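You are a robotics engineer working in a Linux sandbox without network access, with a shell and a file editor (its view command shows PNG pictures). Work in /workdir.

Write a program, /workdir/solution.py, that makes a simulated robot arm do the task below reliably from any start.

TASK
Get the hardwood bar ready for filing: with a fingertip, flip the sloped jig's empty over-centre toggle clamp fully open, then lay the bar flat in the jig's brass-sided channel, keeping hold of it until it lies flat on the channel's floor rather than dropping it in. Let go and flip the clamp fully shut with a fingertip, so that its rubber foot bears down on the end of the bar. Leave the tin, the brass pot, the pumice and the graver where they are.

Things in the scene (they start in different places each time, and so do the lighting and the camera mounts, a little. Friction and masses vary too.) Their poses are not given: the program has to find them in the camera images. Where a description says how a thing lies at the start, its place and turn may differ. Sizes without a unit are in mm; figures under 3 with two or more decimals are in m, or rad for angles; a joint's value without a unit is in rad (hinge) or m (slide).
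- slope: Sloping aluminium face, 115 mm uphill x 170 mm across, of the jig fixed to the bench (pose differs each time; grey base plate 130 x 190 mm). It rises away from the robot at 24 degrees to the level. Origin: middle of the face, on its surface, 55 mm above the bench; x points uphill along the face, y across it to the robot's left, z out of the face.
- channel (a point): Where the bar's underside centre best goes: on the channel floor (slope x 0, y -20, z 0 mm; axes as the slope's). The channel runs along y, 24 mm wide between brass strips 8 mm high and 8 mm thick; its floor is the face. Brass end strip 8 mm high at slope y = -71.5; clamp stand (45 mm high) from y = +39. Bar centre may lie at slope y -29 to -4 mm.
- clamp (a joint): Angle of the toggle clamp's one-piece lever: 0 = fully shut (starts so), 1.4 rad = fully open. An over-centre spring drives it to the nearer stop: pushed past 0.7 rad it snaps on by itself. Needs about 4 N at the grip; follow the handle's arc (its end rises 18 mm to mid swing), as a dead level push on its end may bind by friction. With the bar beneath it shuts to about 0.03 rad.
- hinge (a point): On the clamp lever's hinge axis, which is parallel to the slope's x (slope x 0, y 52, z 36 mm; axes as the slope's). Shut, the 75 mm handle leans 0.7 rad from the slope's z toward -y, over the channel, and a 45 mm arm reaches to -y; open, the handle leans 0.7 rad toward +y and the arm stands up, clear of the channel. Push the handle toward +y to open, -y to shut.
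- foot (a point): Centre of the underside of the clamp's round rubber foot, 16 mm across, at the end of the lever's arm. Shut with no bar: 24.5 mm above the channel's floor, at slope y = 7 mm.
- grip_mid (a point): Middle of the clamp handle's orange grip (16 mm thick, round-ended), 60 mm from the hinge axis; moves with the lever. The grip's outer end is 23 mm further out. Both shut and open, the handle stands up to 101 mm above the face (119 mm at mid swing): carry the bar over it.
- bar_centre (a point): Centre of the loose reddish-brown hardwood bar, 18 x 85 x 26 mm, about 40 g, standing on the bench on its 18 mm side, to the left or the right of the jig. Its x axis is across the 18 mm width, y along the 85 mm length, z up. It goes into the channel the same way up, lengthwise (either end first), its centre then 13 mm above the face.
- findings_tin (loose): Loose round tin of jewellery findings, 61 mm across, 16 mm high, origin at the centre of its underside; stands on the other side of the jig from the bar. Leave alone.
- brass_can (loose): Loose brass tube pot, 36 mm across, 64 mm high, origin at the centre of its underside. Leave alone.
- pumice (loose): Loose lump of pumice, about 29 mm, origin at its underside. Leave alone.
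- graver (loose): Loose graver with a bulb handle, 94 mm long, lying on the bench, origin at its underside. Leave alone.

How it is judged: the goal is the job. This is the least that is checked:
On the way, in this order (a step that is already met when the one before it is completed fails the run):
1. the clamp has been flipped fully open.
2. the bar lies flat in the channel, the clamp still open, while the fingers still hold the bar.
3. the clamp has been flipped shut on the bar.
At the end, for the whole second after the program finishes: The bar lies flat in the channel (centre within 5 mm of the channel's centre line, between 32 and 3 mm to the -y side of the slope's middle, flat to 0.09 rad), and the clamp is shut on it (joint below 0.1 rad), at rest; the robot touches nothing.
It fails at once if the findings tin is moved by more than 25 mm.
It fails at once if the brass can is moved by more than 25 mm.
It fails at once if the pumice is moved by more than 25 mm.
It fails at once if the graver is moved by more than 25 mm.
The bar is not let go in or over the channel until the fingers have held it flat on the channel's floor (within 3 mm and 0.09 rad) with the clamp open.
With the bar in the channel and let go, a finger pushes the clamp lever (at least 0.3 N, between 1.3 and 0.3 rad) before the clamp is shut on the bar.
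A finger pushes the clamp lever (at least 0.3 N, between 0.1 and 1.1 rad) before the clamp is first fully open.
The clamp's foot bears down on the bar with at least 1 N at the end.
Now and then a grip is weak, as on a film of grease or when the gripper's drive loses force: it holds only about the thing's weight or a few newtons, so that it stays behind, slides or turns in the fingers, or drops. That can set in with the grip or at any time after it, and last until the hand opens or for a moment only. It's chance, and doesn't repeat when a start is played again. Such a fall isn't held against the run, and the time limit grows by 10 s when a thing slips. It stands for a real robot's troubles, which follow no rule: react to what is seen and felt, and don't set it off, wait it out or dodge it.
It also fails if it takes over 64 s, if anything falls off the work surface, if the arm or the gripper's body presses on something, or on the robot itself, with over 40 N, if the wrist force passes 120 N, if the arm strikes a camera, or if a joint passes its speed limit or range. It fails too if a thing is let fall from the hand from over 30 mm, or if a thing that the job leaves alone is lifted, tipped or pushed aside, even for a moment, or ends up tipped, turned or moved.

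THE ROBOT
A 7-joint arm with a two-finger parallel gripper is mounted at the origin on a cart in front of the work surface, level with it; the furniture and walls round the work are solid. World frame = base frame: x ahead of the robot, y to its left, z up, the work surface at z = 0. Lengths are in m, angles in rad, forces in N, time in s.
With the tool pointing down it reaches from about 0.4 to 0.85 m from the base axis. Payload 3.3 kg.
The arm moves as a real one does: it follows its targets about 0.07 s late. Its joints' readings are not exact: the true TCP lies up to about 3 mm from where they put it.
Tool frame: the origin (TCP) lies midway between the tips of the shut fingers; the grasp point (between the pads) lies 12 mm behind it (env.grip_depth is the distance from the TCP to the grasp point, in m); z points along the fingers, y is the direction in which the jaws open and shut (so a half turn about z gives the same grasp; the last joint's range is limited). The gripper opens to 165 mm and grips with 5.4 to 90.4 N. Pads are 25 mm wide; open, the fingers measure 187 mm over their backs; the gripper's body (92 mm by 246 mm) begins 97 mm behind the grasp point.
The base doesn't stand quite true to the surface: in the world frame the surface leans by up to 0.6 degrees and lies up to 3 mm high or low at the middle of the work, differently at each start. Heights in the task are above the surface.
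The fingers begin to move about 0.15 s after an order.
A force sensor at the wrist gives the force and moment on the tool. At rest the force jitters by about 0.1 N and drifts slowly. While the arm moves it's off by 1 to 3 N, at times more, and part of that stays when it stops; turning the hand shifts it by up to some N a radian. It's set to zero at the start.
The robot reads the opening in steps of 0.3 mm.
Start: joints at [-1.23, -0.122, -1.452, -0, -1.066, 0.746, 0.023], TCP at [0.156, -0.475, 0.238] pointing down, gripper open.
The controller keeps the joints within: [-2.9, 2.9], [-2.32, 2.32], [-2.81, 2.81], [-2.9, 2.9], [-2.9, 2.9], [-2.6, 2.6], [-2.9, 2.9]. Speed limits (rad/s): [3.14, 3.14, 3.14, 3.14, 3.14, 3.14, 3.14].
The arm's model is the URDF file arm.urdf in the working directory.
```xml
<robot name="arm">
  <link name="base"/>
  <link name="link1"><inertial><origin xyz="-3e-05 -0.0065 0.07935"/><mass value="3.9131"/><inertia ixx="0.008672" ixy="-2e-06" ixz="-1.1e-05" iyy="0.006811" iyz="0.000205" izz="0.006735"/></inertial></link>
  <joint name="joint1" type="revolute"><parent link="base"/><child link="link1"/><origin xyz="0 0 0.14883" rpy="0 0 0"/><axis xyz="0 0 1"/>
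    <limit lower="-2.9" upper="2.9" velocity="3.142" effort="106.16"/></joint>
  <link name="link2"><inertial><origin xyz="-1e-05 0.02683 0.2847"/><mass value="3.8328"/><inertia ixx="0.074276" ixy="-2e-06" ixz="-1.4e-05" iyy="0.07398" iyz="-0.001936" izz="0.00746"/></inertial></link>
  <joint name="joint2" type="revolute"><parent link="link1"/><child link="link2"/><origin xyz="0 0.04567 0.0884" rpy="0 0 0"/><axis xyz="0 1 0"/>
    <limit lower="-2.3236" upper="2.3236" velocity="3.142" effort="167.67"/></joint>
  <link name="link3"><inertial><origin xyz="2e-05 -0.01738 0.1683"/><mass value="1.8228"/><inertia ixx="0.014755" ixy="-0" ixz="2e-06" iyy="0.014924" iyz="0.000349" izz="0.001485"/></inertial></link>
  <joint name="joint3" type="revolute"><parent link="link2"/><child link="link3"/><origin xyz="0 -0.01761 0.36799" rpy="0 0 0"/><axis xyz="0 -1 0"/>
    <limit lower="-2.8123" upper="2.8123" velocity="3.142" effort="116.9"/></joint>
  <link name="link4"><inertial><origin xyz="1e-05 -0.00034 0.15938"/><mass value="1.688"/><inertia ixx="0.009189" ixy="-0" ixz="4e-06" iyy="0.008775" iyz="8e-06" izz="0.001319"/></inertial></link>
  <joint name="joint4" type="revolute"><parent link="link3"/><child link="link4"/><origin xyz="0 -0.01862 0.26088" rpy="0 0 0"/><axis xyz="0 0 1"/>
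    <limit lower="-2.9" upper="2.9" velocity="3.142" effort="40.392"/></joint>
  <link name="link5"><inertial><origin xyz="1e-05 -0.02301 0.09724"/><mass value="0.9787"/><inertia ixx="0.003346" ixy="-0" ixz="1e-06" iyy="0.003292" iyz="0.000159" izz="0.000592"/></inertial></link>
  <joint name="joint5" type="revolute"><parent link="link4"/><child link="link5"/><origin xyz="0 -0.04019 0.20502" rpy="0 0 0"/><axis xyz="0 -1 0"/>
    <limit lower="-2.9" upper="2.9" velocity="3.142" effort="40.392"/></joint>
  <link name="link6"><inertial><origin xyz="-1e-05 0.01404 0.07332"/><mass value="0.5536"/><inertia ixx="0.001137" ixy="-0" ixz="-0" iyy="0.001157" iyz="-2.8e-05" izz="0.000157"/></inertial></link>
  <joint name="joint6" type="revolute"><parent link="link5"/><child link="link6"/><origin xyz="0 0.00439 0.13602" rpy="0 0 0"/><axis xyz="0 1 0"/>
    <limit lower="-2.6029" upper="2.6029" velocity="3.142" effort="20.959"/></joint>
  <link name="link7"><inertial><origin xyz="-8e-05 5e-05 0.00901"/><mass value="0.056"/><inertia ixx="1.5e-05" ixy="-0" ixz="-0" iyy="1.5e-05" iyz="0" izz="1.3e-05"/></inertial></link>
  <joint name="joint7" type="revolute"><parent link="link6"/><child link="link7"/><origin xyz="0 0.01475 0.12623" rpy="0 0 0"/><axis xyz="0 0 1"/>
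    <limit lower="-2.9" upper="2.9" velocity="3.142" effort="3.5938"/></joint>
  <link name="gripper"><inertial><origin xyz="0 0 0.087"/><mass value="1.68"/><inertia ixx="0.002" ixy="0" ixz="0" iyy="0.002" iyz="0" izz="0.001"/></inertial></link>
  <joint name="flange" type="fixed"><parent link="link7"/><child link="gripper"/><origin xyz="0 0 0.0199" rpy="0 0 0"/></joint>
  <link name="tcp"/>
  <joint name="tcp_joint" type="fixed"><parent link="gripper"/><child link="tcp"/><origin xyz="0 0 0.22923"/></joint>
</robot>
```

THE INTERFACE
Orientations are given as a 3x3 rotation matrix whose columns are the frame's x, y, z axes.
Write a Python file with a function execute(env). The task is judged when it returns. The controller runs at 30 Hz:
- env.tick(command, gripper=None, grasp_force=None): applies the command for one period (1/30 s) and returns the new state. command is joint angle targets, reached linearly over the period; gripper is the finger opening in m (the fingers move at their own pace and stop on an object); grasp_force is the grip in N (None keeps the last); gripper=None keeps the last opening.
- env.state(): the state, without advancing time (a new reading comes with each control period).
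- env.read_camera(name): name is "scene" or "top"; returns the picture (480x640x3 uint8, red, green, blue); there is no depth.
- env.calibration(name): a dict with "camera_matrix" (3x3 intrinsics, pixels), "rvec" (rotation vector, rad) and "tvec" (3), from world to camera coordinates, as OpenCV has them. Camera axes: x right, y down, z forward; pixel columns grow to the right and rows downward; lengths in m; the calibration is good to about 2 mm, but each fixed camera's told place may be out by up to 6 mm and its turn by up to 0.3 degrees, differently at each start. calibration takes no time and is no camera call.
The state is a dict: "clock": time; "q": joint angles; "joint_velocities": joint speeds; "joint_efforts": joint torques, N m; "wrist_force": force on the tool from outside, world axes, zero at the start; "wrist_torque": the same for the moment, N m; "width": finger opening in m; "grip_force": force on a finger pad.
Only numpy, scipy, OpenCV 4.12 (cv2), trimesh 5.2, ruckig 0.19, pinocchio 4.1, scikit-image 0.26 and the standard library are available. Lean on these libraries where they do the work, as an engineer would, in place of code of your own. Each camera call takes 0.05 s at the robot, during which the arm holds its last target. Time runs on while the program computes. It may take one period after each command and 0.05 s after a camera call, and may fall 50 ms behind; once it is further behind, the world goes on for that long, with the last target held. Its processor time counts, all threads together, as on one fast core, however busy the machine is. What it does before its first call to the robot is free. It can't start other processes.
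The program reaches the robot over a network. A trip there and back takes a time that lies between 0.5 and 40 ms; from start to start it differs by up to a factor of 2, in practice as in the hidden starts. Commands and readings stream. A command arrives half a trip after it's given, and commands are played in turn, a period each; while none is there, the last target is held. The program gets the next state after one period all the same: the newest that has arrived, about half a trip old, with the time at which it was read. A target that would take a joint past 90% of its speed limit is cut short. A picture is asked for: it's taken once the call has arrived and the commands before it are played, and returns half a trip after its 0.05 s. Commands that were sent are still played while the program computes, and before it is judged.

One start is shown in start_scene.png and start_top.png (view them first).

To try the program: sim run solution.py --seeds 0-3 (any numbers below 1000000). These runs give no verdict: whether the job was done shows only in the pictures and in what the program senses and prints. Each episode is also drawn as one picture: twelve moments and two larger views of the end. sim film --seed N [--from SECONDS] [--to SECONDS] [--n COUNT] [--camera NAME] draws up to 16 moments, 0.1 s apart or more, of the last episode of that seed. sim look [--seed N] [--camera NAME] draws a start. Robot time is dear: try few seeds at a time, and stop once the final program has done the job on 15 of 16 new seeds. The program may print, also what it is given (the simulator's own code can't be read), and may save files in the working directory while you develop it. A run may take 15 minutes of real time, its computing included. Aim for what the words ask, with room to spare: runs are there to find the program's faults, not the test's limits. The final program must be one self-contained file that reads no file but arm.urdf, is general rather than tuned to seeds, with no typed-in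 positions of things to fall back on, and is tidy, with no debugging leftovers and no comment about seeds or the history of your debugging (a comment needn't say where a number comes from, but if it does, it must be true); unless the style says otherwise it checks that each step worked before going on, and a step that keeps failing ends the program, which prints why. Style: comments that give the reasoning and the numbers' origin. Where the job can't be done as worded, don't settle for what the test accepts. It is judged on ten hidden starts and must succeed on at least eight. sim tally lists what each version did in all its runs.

View /workdir/start_scene.png

View /workdir/start_top.png

```bash
cd /workdir; ls -la; cat arm.urdf | head -80; sim --help; nproc; python -V
```

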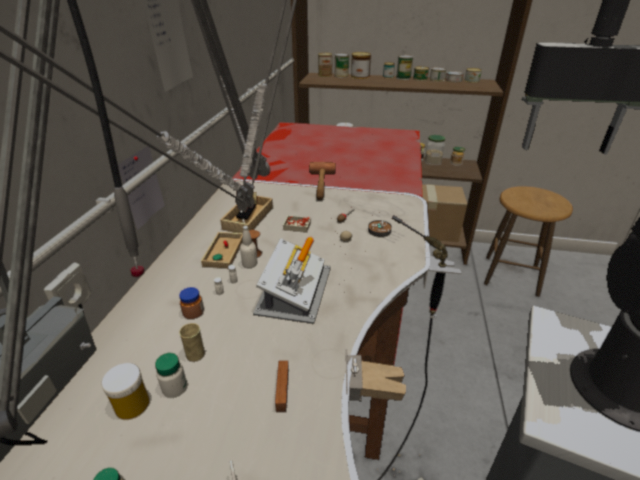

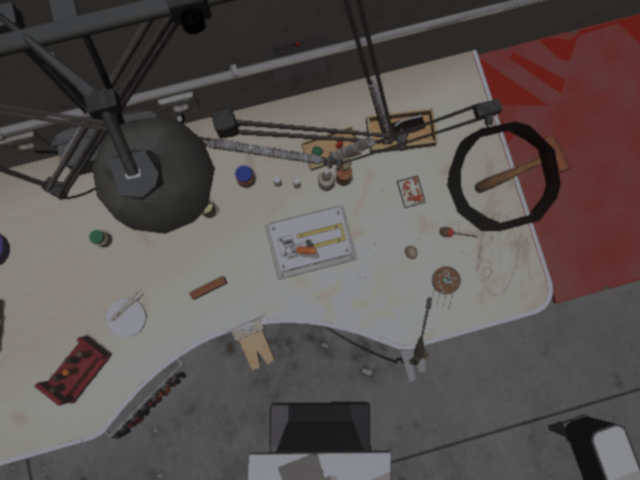

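```text
total 692
drwxr-xr-x  3 agent agent   4096 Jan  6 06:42 .
drwxr-xr-x 23 root  root    4096 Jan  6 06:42 ..
-rw-r--r--  1 agent agent   3474 Jan  1  1970 arm.urdf
drwxr-xr-x  2 agent agent   4096 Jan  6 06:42 pics
-rw-r--r--  1 agent agent 375001 Jan  1  1970 start_scene.png
-rw-r--r--  1 agent agent 312406 Jan  1  1970 start_top.png
<robot name="arm">
  <link name="base"/>
  <link name="link1"><inertial><origin xyz="-3e-05 -0.0065 0.07935"/><mass value="3.9131"/><inertia ixx="0.008672" ixy="-2e-06" ixz="-1.1e-05" iyy="0.006811" iyz="0.000205" izz="0.006735"/></inertial></link>
  <joint name="joint1" type="revolute"><parent link="base"/><child link="link1"/><origin xyz="0 0 0.14883" rpy="0 0 0"/><axis xyz="0 0 1"/>
    <limit lower="-2.9" upper="2.9" velocity="3.142" effort="106.16"/></joint>
  <link name="link2"><inertial><origin xyz="-1e-05 0.02683 0.2847"/><mass value="3.8328"/><inertia ixx="0.074276" ixy="-2e-06" ixz="-1.4e-05" iyy="0.07398" iyz="-0.001936" izz="0.00746"/></inertial></link>
  <joint name="joint2" type="revolute"><parent link="link1"/><child link="link2"/><origin xyz="0 0.04567 0.0884" rpy="0 0 0"/><axis xyz="0 1 0"/>
    <limit lower="-2.3236" upper="2.3236" velocity="3.142" effort="167.67"/></joint>
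  <link name="link3"><inertial><origin xyz="2e-05 -0.01738 0.1683"/><mass value="1.8228"/><inertia ixx="0.014755" ixy="-0" ixz="2e-06" iyy="0.014924" iyz="0.000349" izz="0.001485"/></inertial></link>
  <joint name="joint3" type="revolute"><parent link="link2"/><child link="link3"/><origin xyz="0 -0.01761 0.36799" rpy="0 0 0"/><axis xyz="0 -1 0"/>
    <limit lower="-2.8123" upper="2.8123" velocity="3.142" effort="116.9"/></joint>
  <link name="link4"><inertial><origin xyz="1e-05 -0.00034 0.15938"/><mass value="1.688"/><inertia ixx="0.009189" ixy="-0" ixz="4e-06" iyy="0.008775" iyz="8e-06" izz="0.001319"/></inertial></link>
  <joint name="joint4" type="revolute"><parent link="link3"/><child link="link4"/><origin xyz="0 -0.01862 0.26088" rpy="0 0 0"/><axis xyz="0 0 1"/>
    <limit lower="-2.9" upper="2.9" velocity="3.142" effort="40.392"/></joint>
  <link name="link5"><inertial><origin xyz="1e-05 -0.02301 0.09724"/><mass value="0.9787"/><inertia ixx="0.003346" ixy="-0" ixz="1e-06" iyy="0.003292" iyz="0.000159" izz="0.000592"/></inertial></link>
  <joint name="joint5" type="revolute"><parent link="link4"/><child link="link5"/><origin xyz="0 -0.04019 0.20502" rpy="0 0 0"/><axis xyz="0 -1 0"/>
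    <limit lower="-2.9" upper="2.9" velocity="3.142" effort="40.392"/></joint>
  <link name="link6"><inertial><origin xyz="-1e-05 0.01404 0.07332"/><mass value="0.5536"/><inertia ixx="0.001137" ixy="-0" ixz="-0" iyy="0.001157" iyz="-2.8e-05" izz="0.000157"/></inertial></link>
  <joint name="joint6" type="revolute"><parent link="link5"/><child link="link6"/><origin xyz="0 0.00439 0.13602" rpy="0 0 0"/><axis xyz="0 1 0"/>
    <limit lower="-2.6029" upper="2.6029" velocity="3.142" effort="20.959"/></joint>
  <link name="link7"><inertial><origin xyz="-8e-05 5e-05 0.00901"/><mass value="0.056"/><inertia ixx="1.5e-05" ixy="-0" ixz="-0" iyy="1.5e-05" iyz="0" izz="1.3e-05"/></inertial></link>
  <joint name="joint7" type="revolute"><parent link="link6"/><child link="link7"/><origin xyz="0 0.01475 0.12623" rpy="0 0 0"/><axis xyz="0 0 1"/>
    <limit lower="-2.9" upper="2.9" velocity="3.142" effort="3.5938"/></joint>
  <link name="gripper"><inertial><origin xyz="0 0 0.087"/><mass value="1.68"/><inertia ixx="0.002" ixy="0" ixz="0" iyy="0.002" iyz="0" izz="0.001"/></inertial></link>
  <joint name="flange" type="fixed"><parent link="link7"/><child link="gripper"/><origin xyz="0 0 0.0199" rpy="0 0 0"/></joint>
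  <link name="tcp"/>
  <joint name="tcp_joint" type="fixed"><parent link="gripper"/><child link="tcp"/><origin xyz="0 0 0.22923"/></joint>
</robot>usage: sim [-h] {run,look,film,tally} ...

positional arguments:
  {run,look,film,tally}

options:
  -h, --help            show this help message and exit
4
Python 3.13.15
```

```bash
cd /workdir; for c in run look film tally; do sim $c --help; done; ls pics; for s in 0 1 2 3 4 5; do sim look --seed $s; done; ls pics
```

```text
usage: sim run [-h] [--seeds SEEDS] [--film] program

positional arguments:
  program

options:
  -h, --help     show this help message and exit
  --seeds SEEDS
  --film
usage: sim look [-h] [--seed SEED] [--camera CAMERA]

options:
  -h, --help       show this help message and exit
  --seed SEED
  --camera CAMERA
usage: sim film [-h] [--seed SEED] [--from START] [--to STOP] [--n N]
                [--camera CAMERA]

options:
  -h, --help       show this help message and exit
  --seed SEED
  --from START
  --to STOP
  --n N
  --camera CAMERA
usage: sim tally [-h] [program]

positional arguments:
  program

options:
  -h, --help  show this help message and exit
picture: /workdir/pics/look_1.png
picture: /workdir/pics/look_2.png
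picture: /workdir/pics/look_3.png
picture: /workdir/pics/look_4.png
picture: /workdir/pics/look_5.png
picture: /workdir/pics/look_6.png
look_1.png
look_2.png
look_3.png
look_4.png
look_5.png
look_6.png
```

View /workdir/pics/look_1.png

```bash
cd /workdir; mkdir -p dev data; cat > dev/grab.py <<'E'
import numpy as np, pickle, time, os
def execute(env):
    d={}
    for n in ("scene","top"):
        d[n]=[env.read_camera(n) for _ in range(2)]
        d[n+"_cal"]=env.calibration(n)
    d['state']=env.state()
    k=len(os.listdir('/workdir/data'))
    pickle.dump(d,open(f'/workdir/data/s{time.time():.3f}.pkl','wb'))
    print(d['scene_cal'],d['top_cal'],d['state'],env.grip_depth, [a for a in dir(env) if a[0]!='_'])
E
sim run dev/grab.py --seeds 0-1; ls data pics; python -c "
import cv2;print(cv2.imread('pics/look_1.png').shape)"
```

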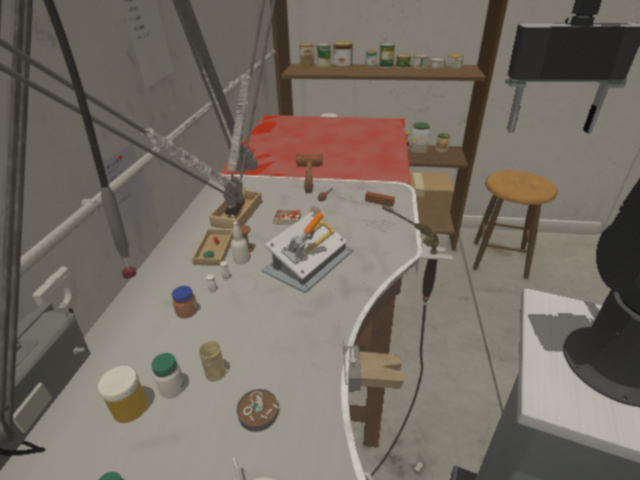

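```text
seed 0: ran (1.56 s)
  peaks (forces smoothed over 0.04 s; joint_speed as a share of its limit): {'wrist_N': 0.01, 'joint_speed': 0.0}
  printed:
    {'camera_matrix': array([[408.40640354,   0.        , 318.3255312 ],
           [  0.        , 408.40640354, 239.34787365],
           [  0.        ,   0.        ,   1.        ]]), 'rvec': array([ 0.50365398, -2.57725813,  1.32381722]), 'tvec': array([0.51283002, 0.21933175, 0.71531406])} {'camera_matrix': array([[600.19484626,   0.        , 333.85592201],
           [  0.        , 600.19484626, 245.96945758],
           [  0.        ,   0.        ,   1.        ]]), 'rvec': array([ 2.15833109, -2.15310361,  0.1295787 ]), 'tvec': array([-0.00598953,  0.6096629 ,  1.34378812])} {'clock': 0.25, 'q': array([-1.22941723, -0.12012196, -1.45200525,  0.00176456, -1.06711239,
            0.7445356 ,  0.0232846 ]), 'joint_velocities': array([ 2.36731778e-04, -1.14931782e-04, -2.80303226e-04,  3.62669275e-04,
           -2.97291089e-05,  1.30386246e-03,  6.98451773e-05]), 'joint_efforts': array([ 4.48460391e-03, -2.23950997e+01,  3.08808887e+01, -1.13960362e+00,
            2.53187684e+00,  9.05173565e-02, -2.07606736e-03]), 'wrist_force': array([-0.07838137, -0.16219572, -0.00408773]), 'wrist_torque': array([-0.01070795,  0.0076441 ,  0.00759011]), 'grip_force': 0.0, 'width': 0.16525499999999999} 0.0115 ['Unreachable', 'calibration', 'grip_depth', 'read_camera', 'state', 'tick']
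seed 1: ran (1.54 s)
  peaks (forces smoothed over 0.04 s; joint_speed as a share of its limit): {'wrist_N': 0.1, 'joint_speed': 0.0}
  printed:
    {'camera_matrix': array([[408.40640354,   0.        , 318.3255312 ],
           [  0.        , 408.40640354, 239.34787365],
           [  0.        ,   0.        ,   1.        ]]), 'rvec': array([ 0.59147881, -2.56209493,  1.31512059]), 'tvec': array([0.55002604, 0.2345415 , 0.70934484])} {'camera_matrix': array([[600.19484626,   0.        , 333.85592201],
           [  0.        , 600.19484626, 245.96945758],
           [  0.        ,   0.        ,   1.        ]]), 'rvec': array([ 2.15700745, -2.19824857,  0.10619898]), 'tvec': array([-0.01096416,  0.57621928,  1.35569529])} {'clock': 0.2417, 'q': array([-1.22970812, -0.12011474, -1.45448323,  0.00171332, -1.06711794,
            0.74385367,  0.02456246]), 'joint_velocities': array([-2.90242749e-04,  1.08825501e-03, -2.14067262e-05,  8.48726703e-04,
            1.09161188e-04,  5.05572476e-04,  1.10473852e-04]), 'joint_efforts': array([ 1.93872624e+00, -2.25151029e+01,  2.65328756e+01, -1.04965948e+00,
            2.47875327e+00,  7.60184864e-02,  3.76103918e-03]), 'wrist_force': array([-0.02262239,  0.04027747,  0.02812203]), 'wrist_torque': array([-0.00252125,  0.00687672, -0.00182646]), 'grip_force': 0.0, 'width': 0.16525499999999999} 0.0115 ['Unreachable', 'calibration', 'grip_depth', 'read_camera', 'state', 'tick']
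2 run
data:
s1799217814.592.pkl
s1799217814.604.pkl

pics:
look_1.png
look_2.png
look_3.png
look_4.png
look_5.png
look_6.png
(480, 640, 3)
```

```bash
cd /workdir; rm data/*; cat > dev/grab.py <<'E'
import numpy as np, pickle
def execute(env):
    d={}
    for n in ("scene","top"):
        d[n]=[env.read_camera(n) for _ in range(3)]
        d[n+"_cal"]=env.calibration(n)
    k="%08d"%int(abs(d['top_cal']['rvec'][2])*1e8)
    pickle.dump(d,open(f'/workdir/data/k{k}.pkl','wb'))
    print("KEY",k)
E
sim run dev/grab.py --seeds 0-19 > dev/grab.log; python - <<'E'
import re,os
t=open('dev/grab.log').read()
for s,k in re.findall(r'seed (\d+):.*?KEY (\d+)',t,re.S): os.rename(f'data/k{k}.pkl',f'data/s{int(s):03d}.pkl')
import pickle,cv2,numpy as np,glob
D=[pickle.load(open(f,'rb')) for f in sorted(glob.glob('data/s*.pkl'))]
for n in('top','scene'):
    ims=[d[n][0][...,::-1] for d in D]
    if n=='top': ims=[i[120:380,100:540] for i in ims]
    else: ims=[i[160:460,120:480] for i in ims]
    cv2.imwrite(f'pics/all_{n}.png',np.vstack([np.hstack(ims[i:i+4]) for i in range(0,20,4)]))
    for d in D[:4]:
        c=d[n+'_cal'];R=cv2.Rodrigues(c['rvec'])[0];print(n,-R.T@c['tvec'], np.std(d[n][0].astype(float)-d[n][1]))
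E
```

View /workdir/pics/all_top.png

View /workdir/pics/all_scene.png

```text
top [ 0.43904217 -0.00990356  1.40877079] 0.6516504715813827
top [ 0.45018357 -0.01198542  1.40258679] 0.6592887642297716
top [ 0.42233037 -0.03019894  1.42945048] 0.6617534777154273
top [ 0.4259669  -0.02480181  1.42135709] 0.6590596990810133
scene [0.28403184 0.61412214 0.6041152 ] 0.9507102653469409
scene [0.3050788  0.6361888  0.60241115] 0.9860253324496883
scene [0.27819227 0.61295682 0.60970016] 1.0127793598511448
scene [0.28277721 0.62709949 0.60717827] 1.0499590534381584
```

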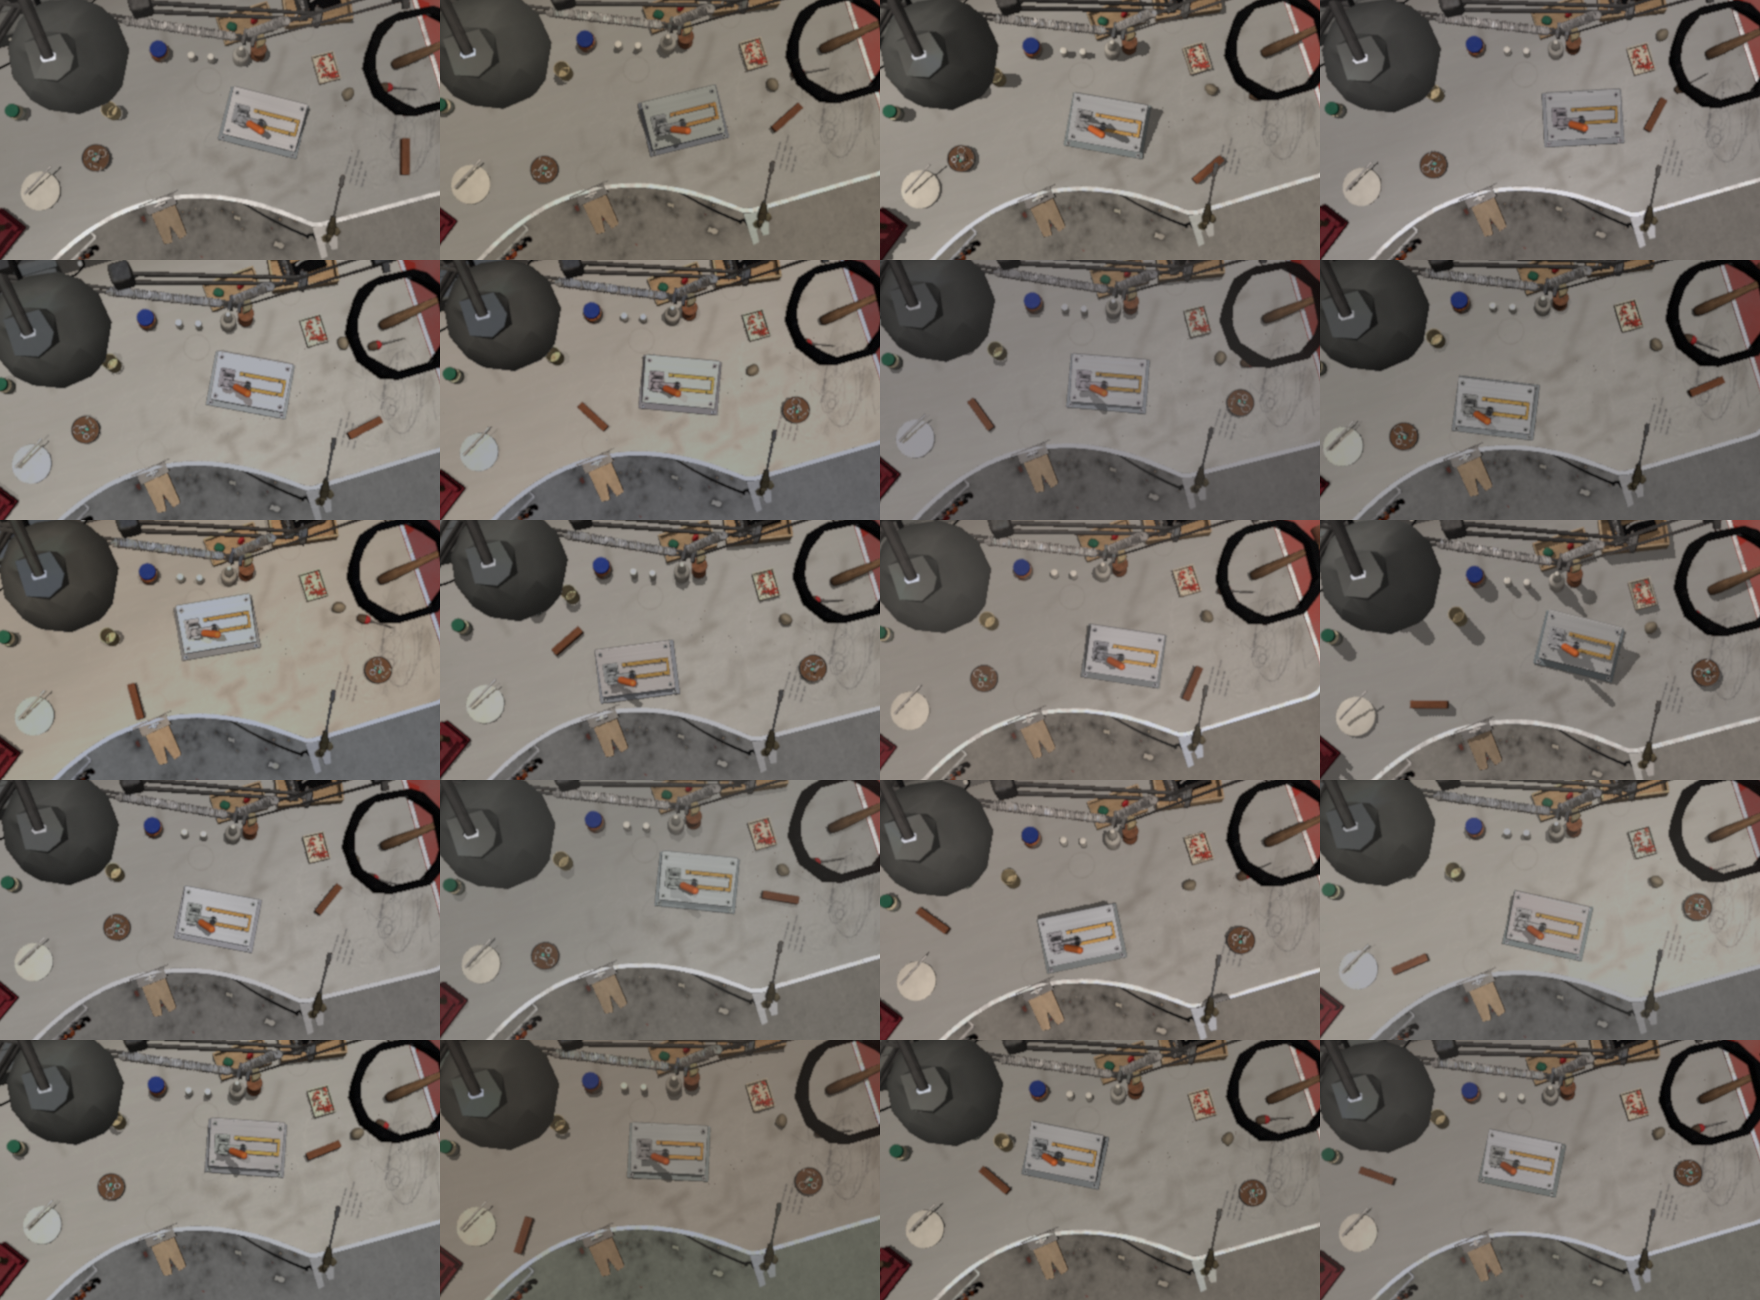

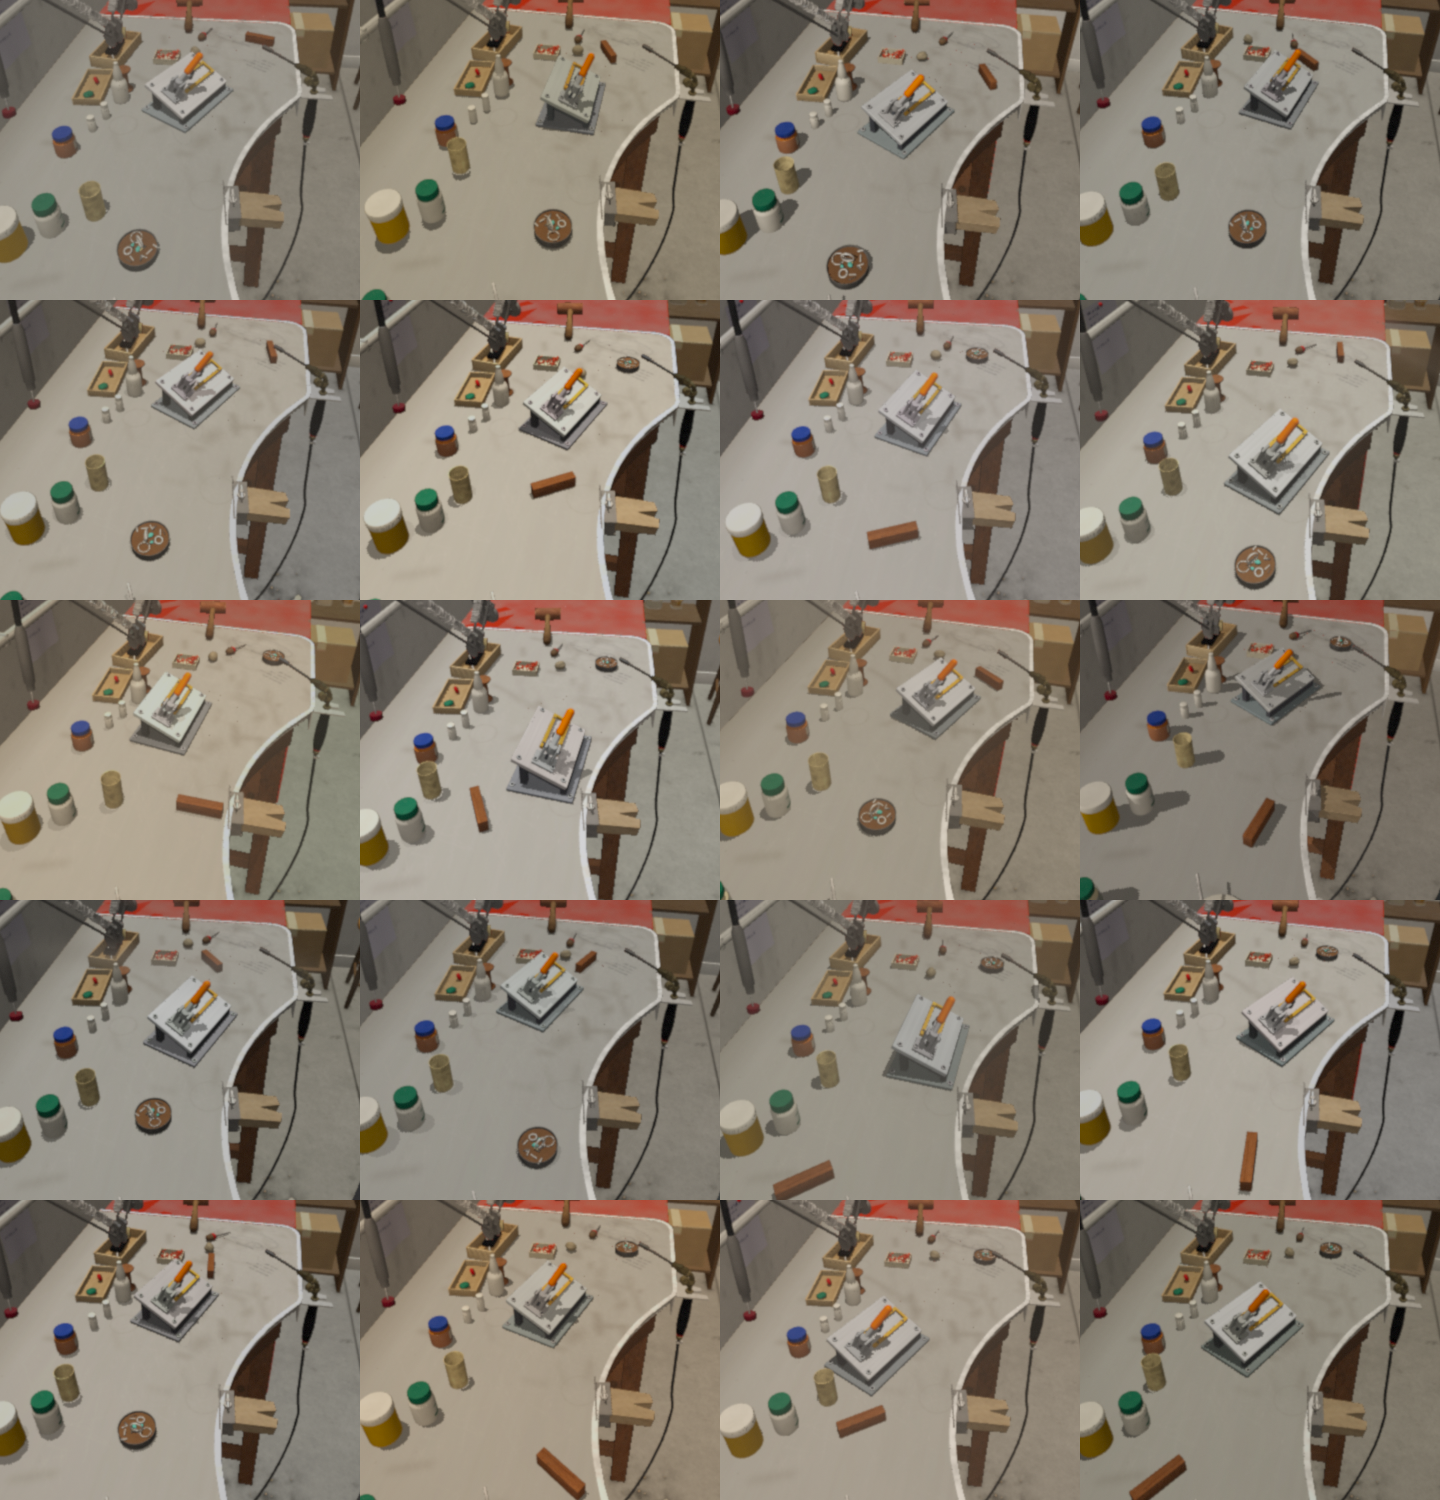

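```bash
cd /workdir; cat > dev/common.py <<'E'
import pickle,cv2,numpy as np,glob
D=[pickle.load(open(f,'rb')) for f in sorted(glob.glob('/workdir/data/s*.pkl'))]
def img(d,n): return np.mean(d[n],0).astype(np.uint8)
E
python - <<'E'
import sys;sys.path.insert(0,'dev')
from common import *
rows=[]
for s in (5,9,11):
    r=[]
    for n in('top','scene'):
        im=img(D[s],n); h=cv2.cvtColor(im,cv2.COLOR_RGB2HSV)
        m=((h[...,0]>7)&(h[...,0]<17)&(h[...,1]>170)&(h[...,2]>130)).astype(np.uint8)
        k,l,st,c=cv2.connectedComponentsWithStats(m);i=1+np.argmax(st[1:,4]);x,y=c[i].astype(int)
        if n=='scene':y+=20;x-=8
        else:x+=8
        r.append(cv2.resize(im[y-45:y+45,x-60:x+60,::-1],None,fx=6,fy=6,interpolation=cv2.INTER_CUBIC))
    rows.append(np.hstack(r))
cv2.imwrite('pics/z.png',np.vstack(rows))
E
```

View /workdir/pics/z.png

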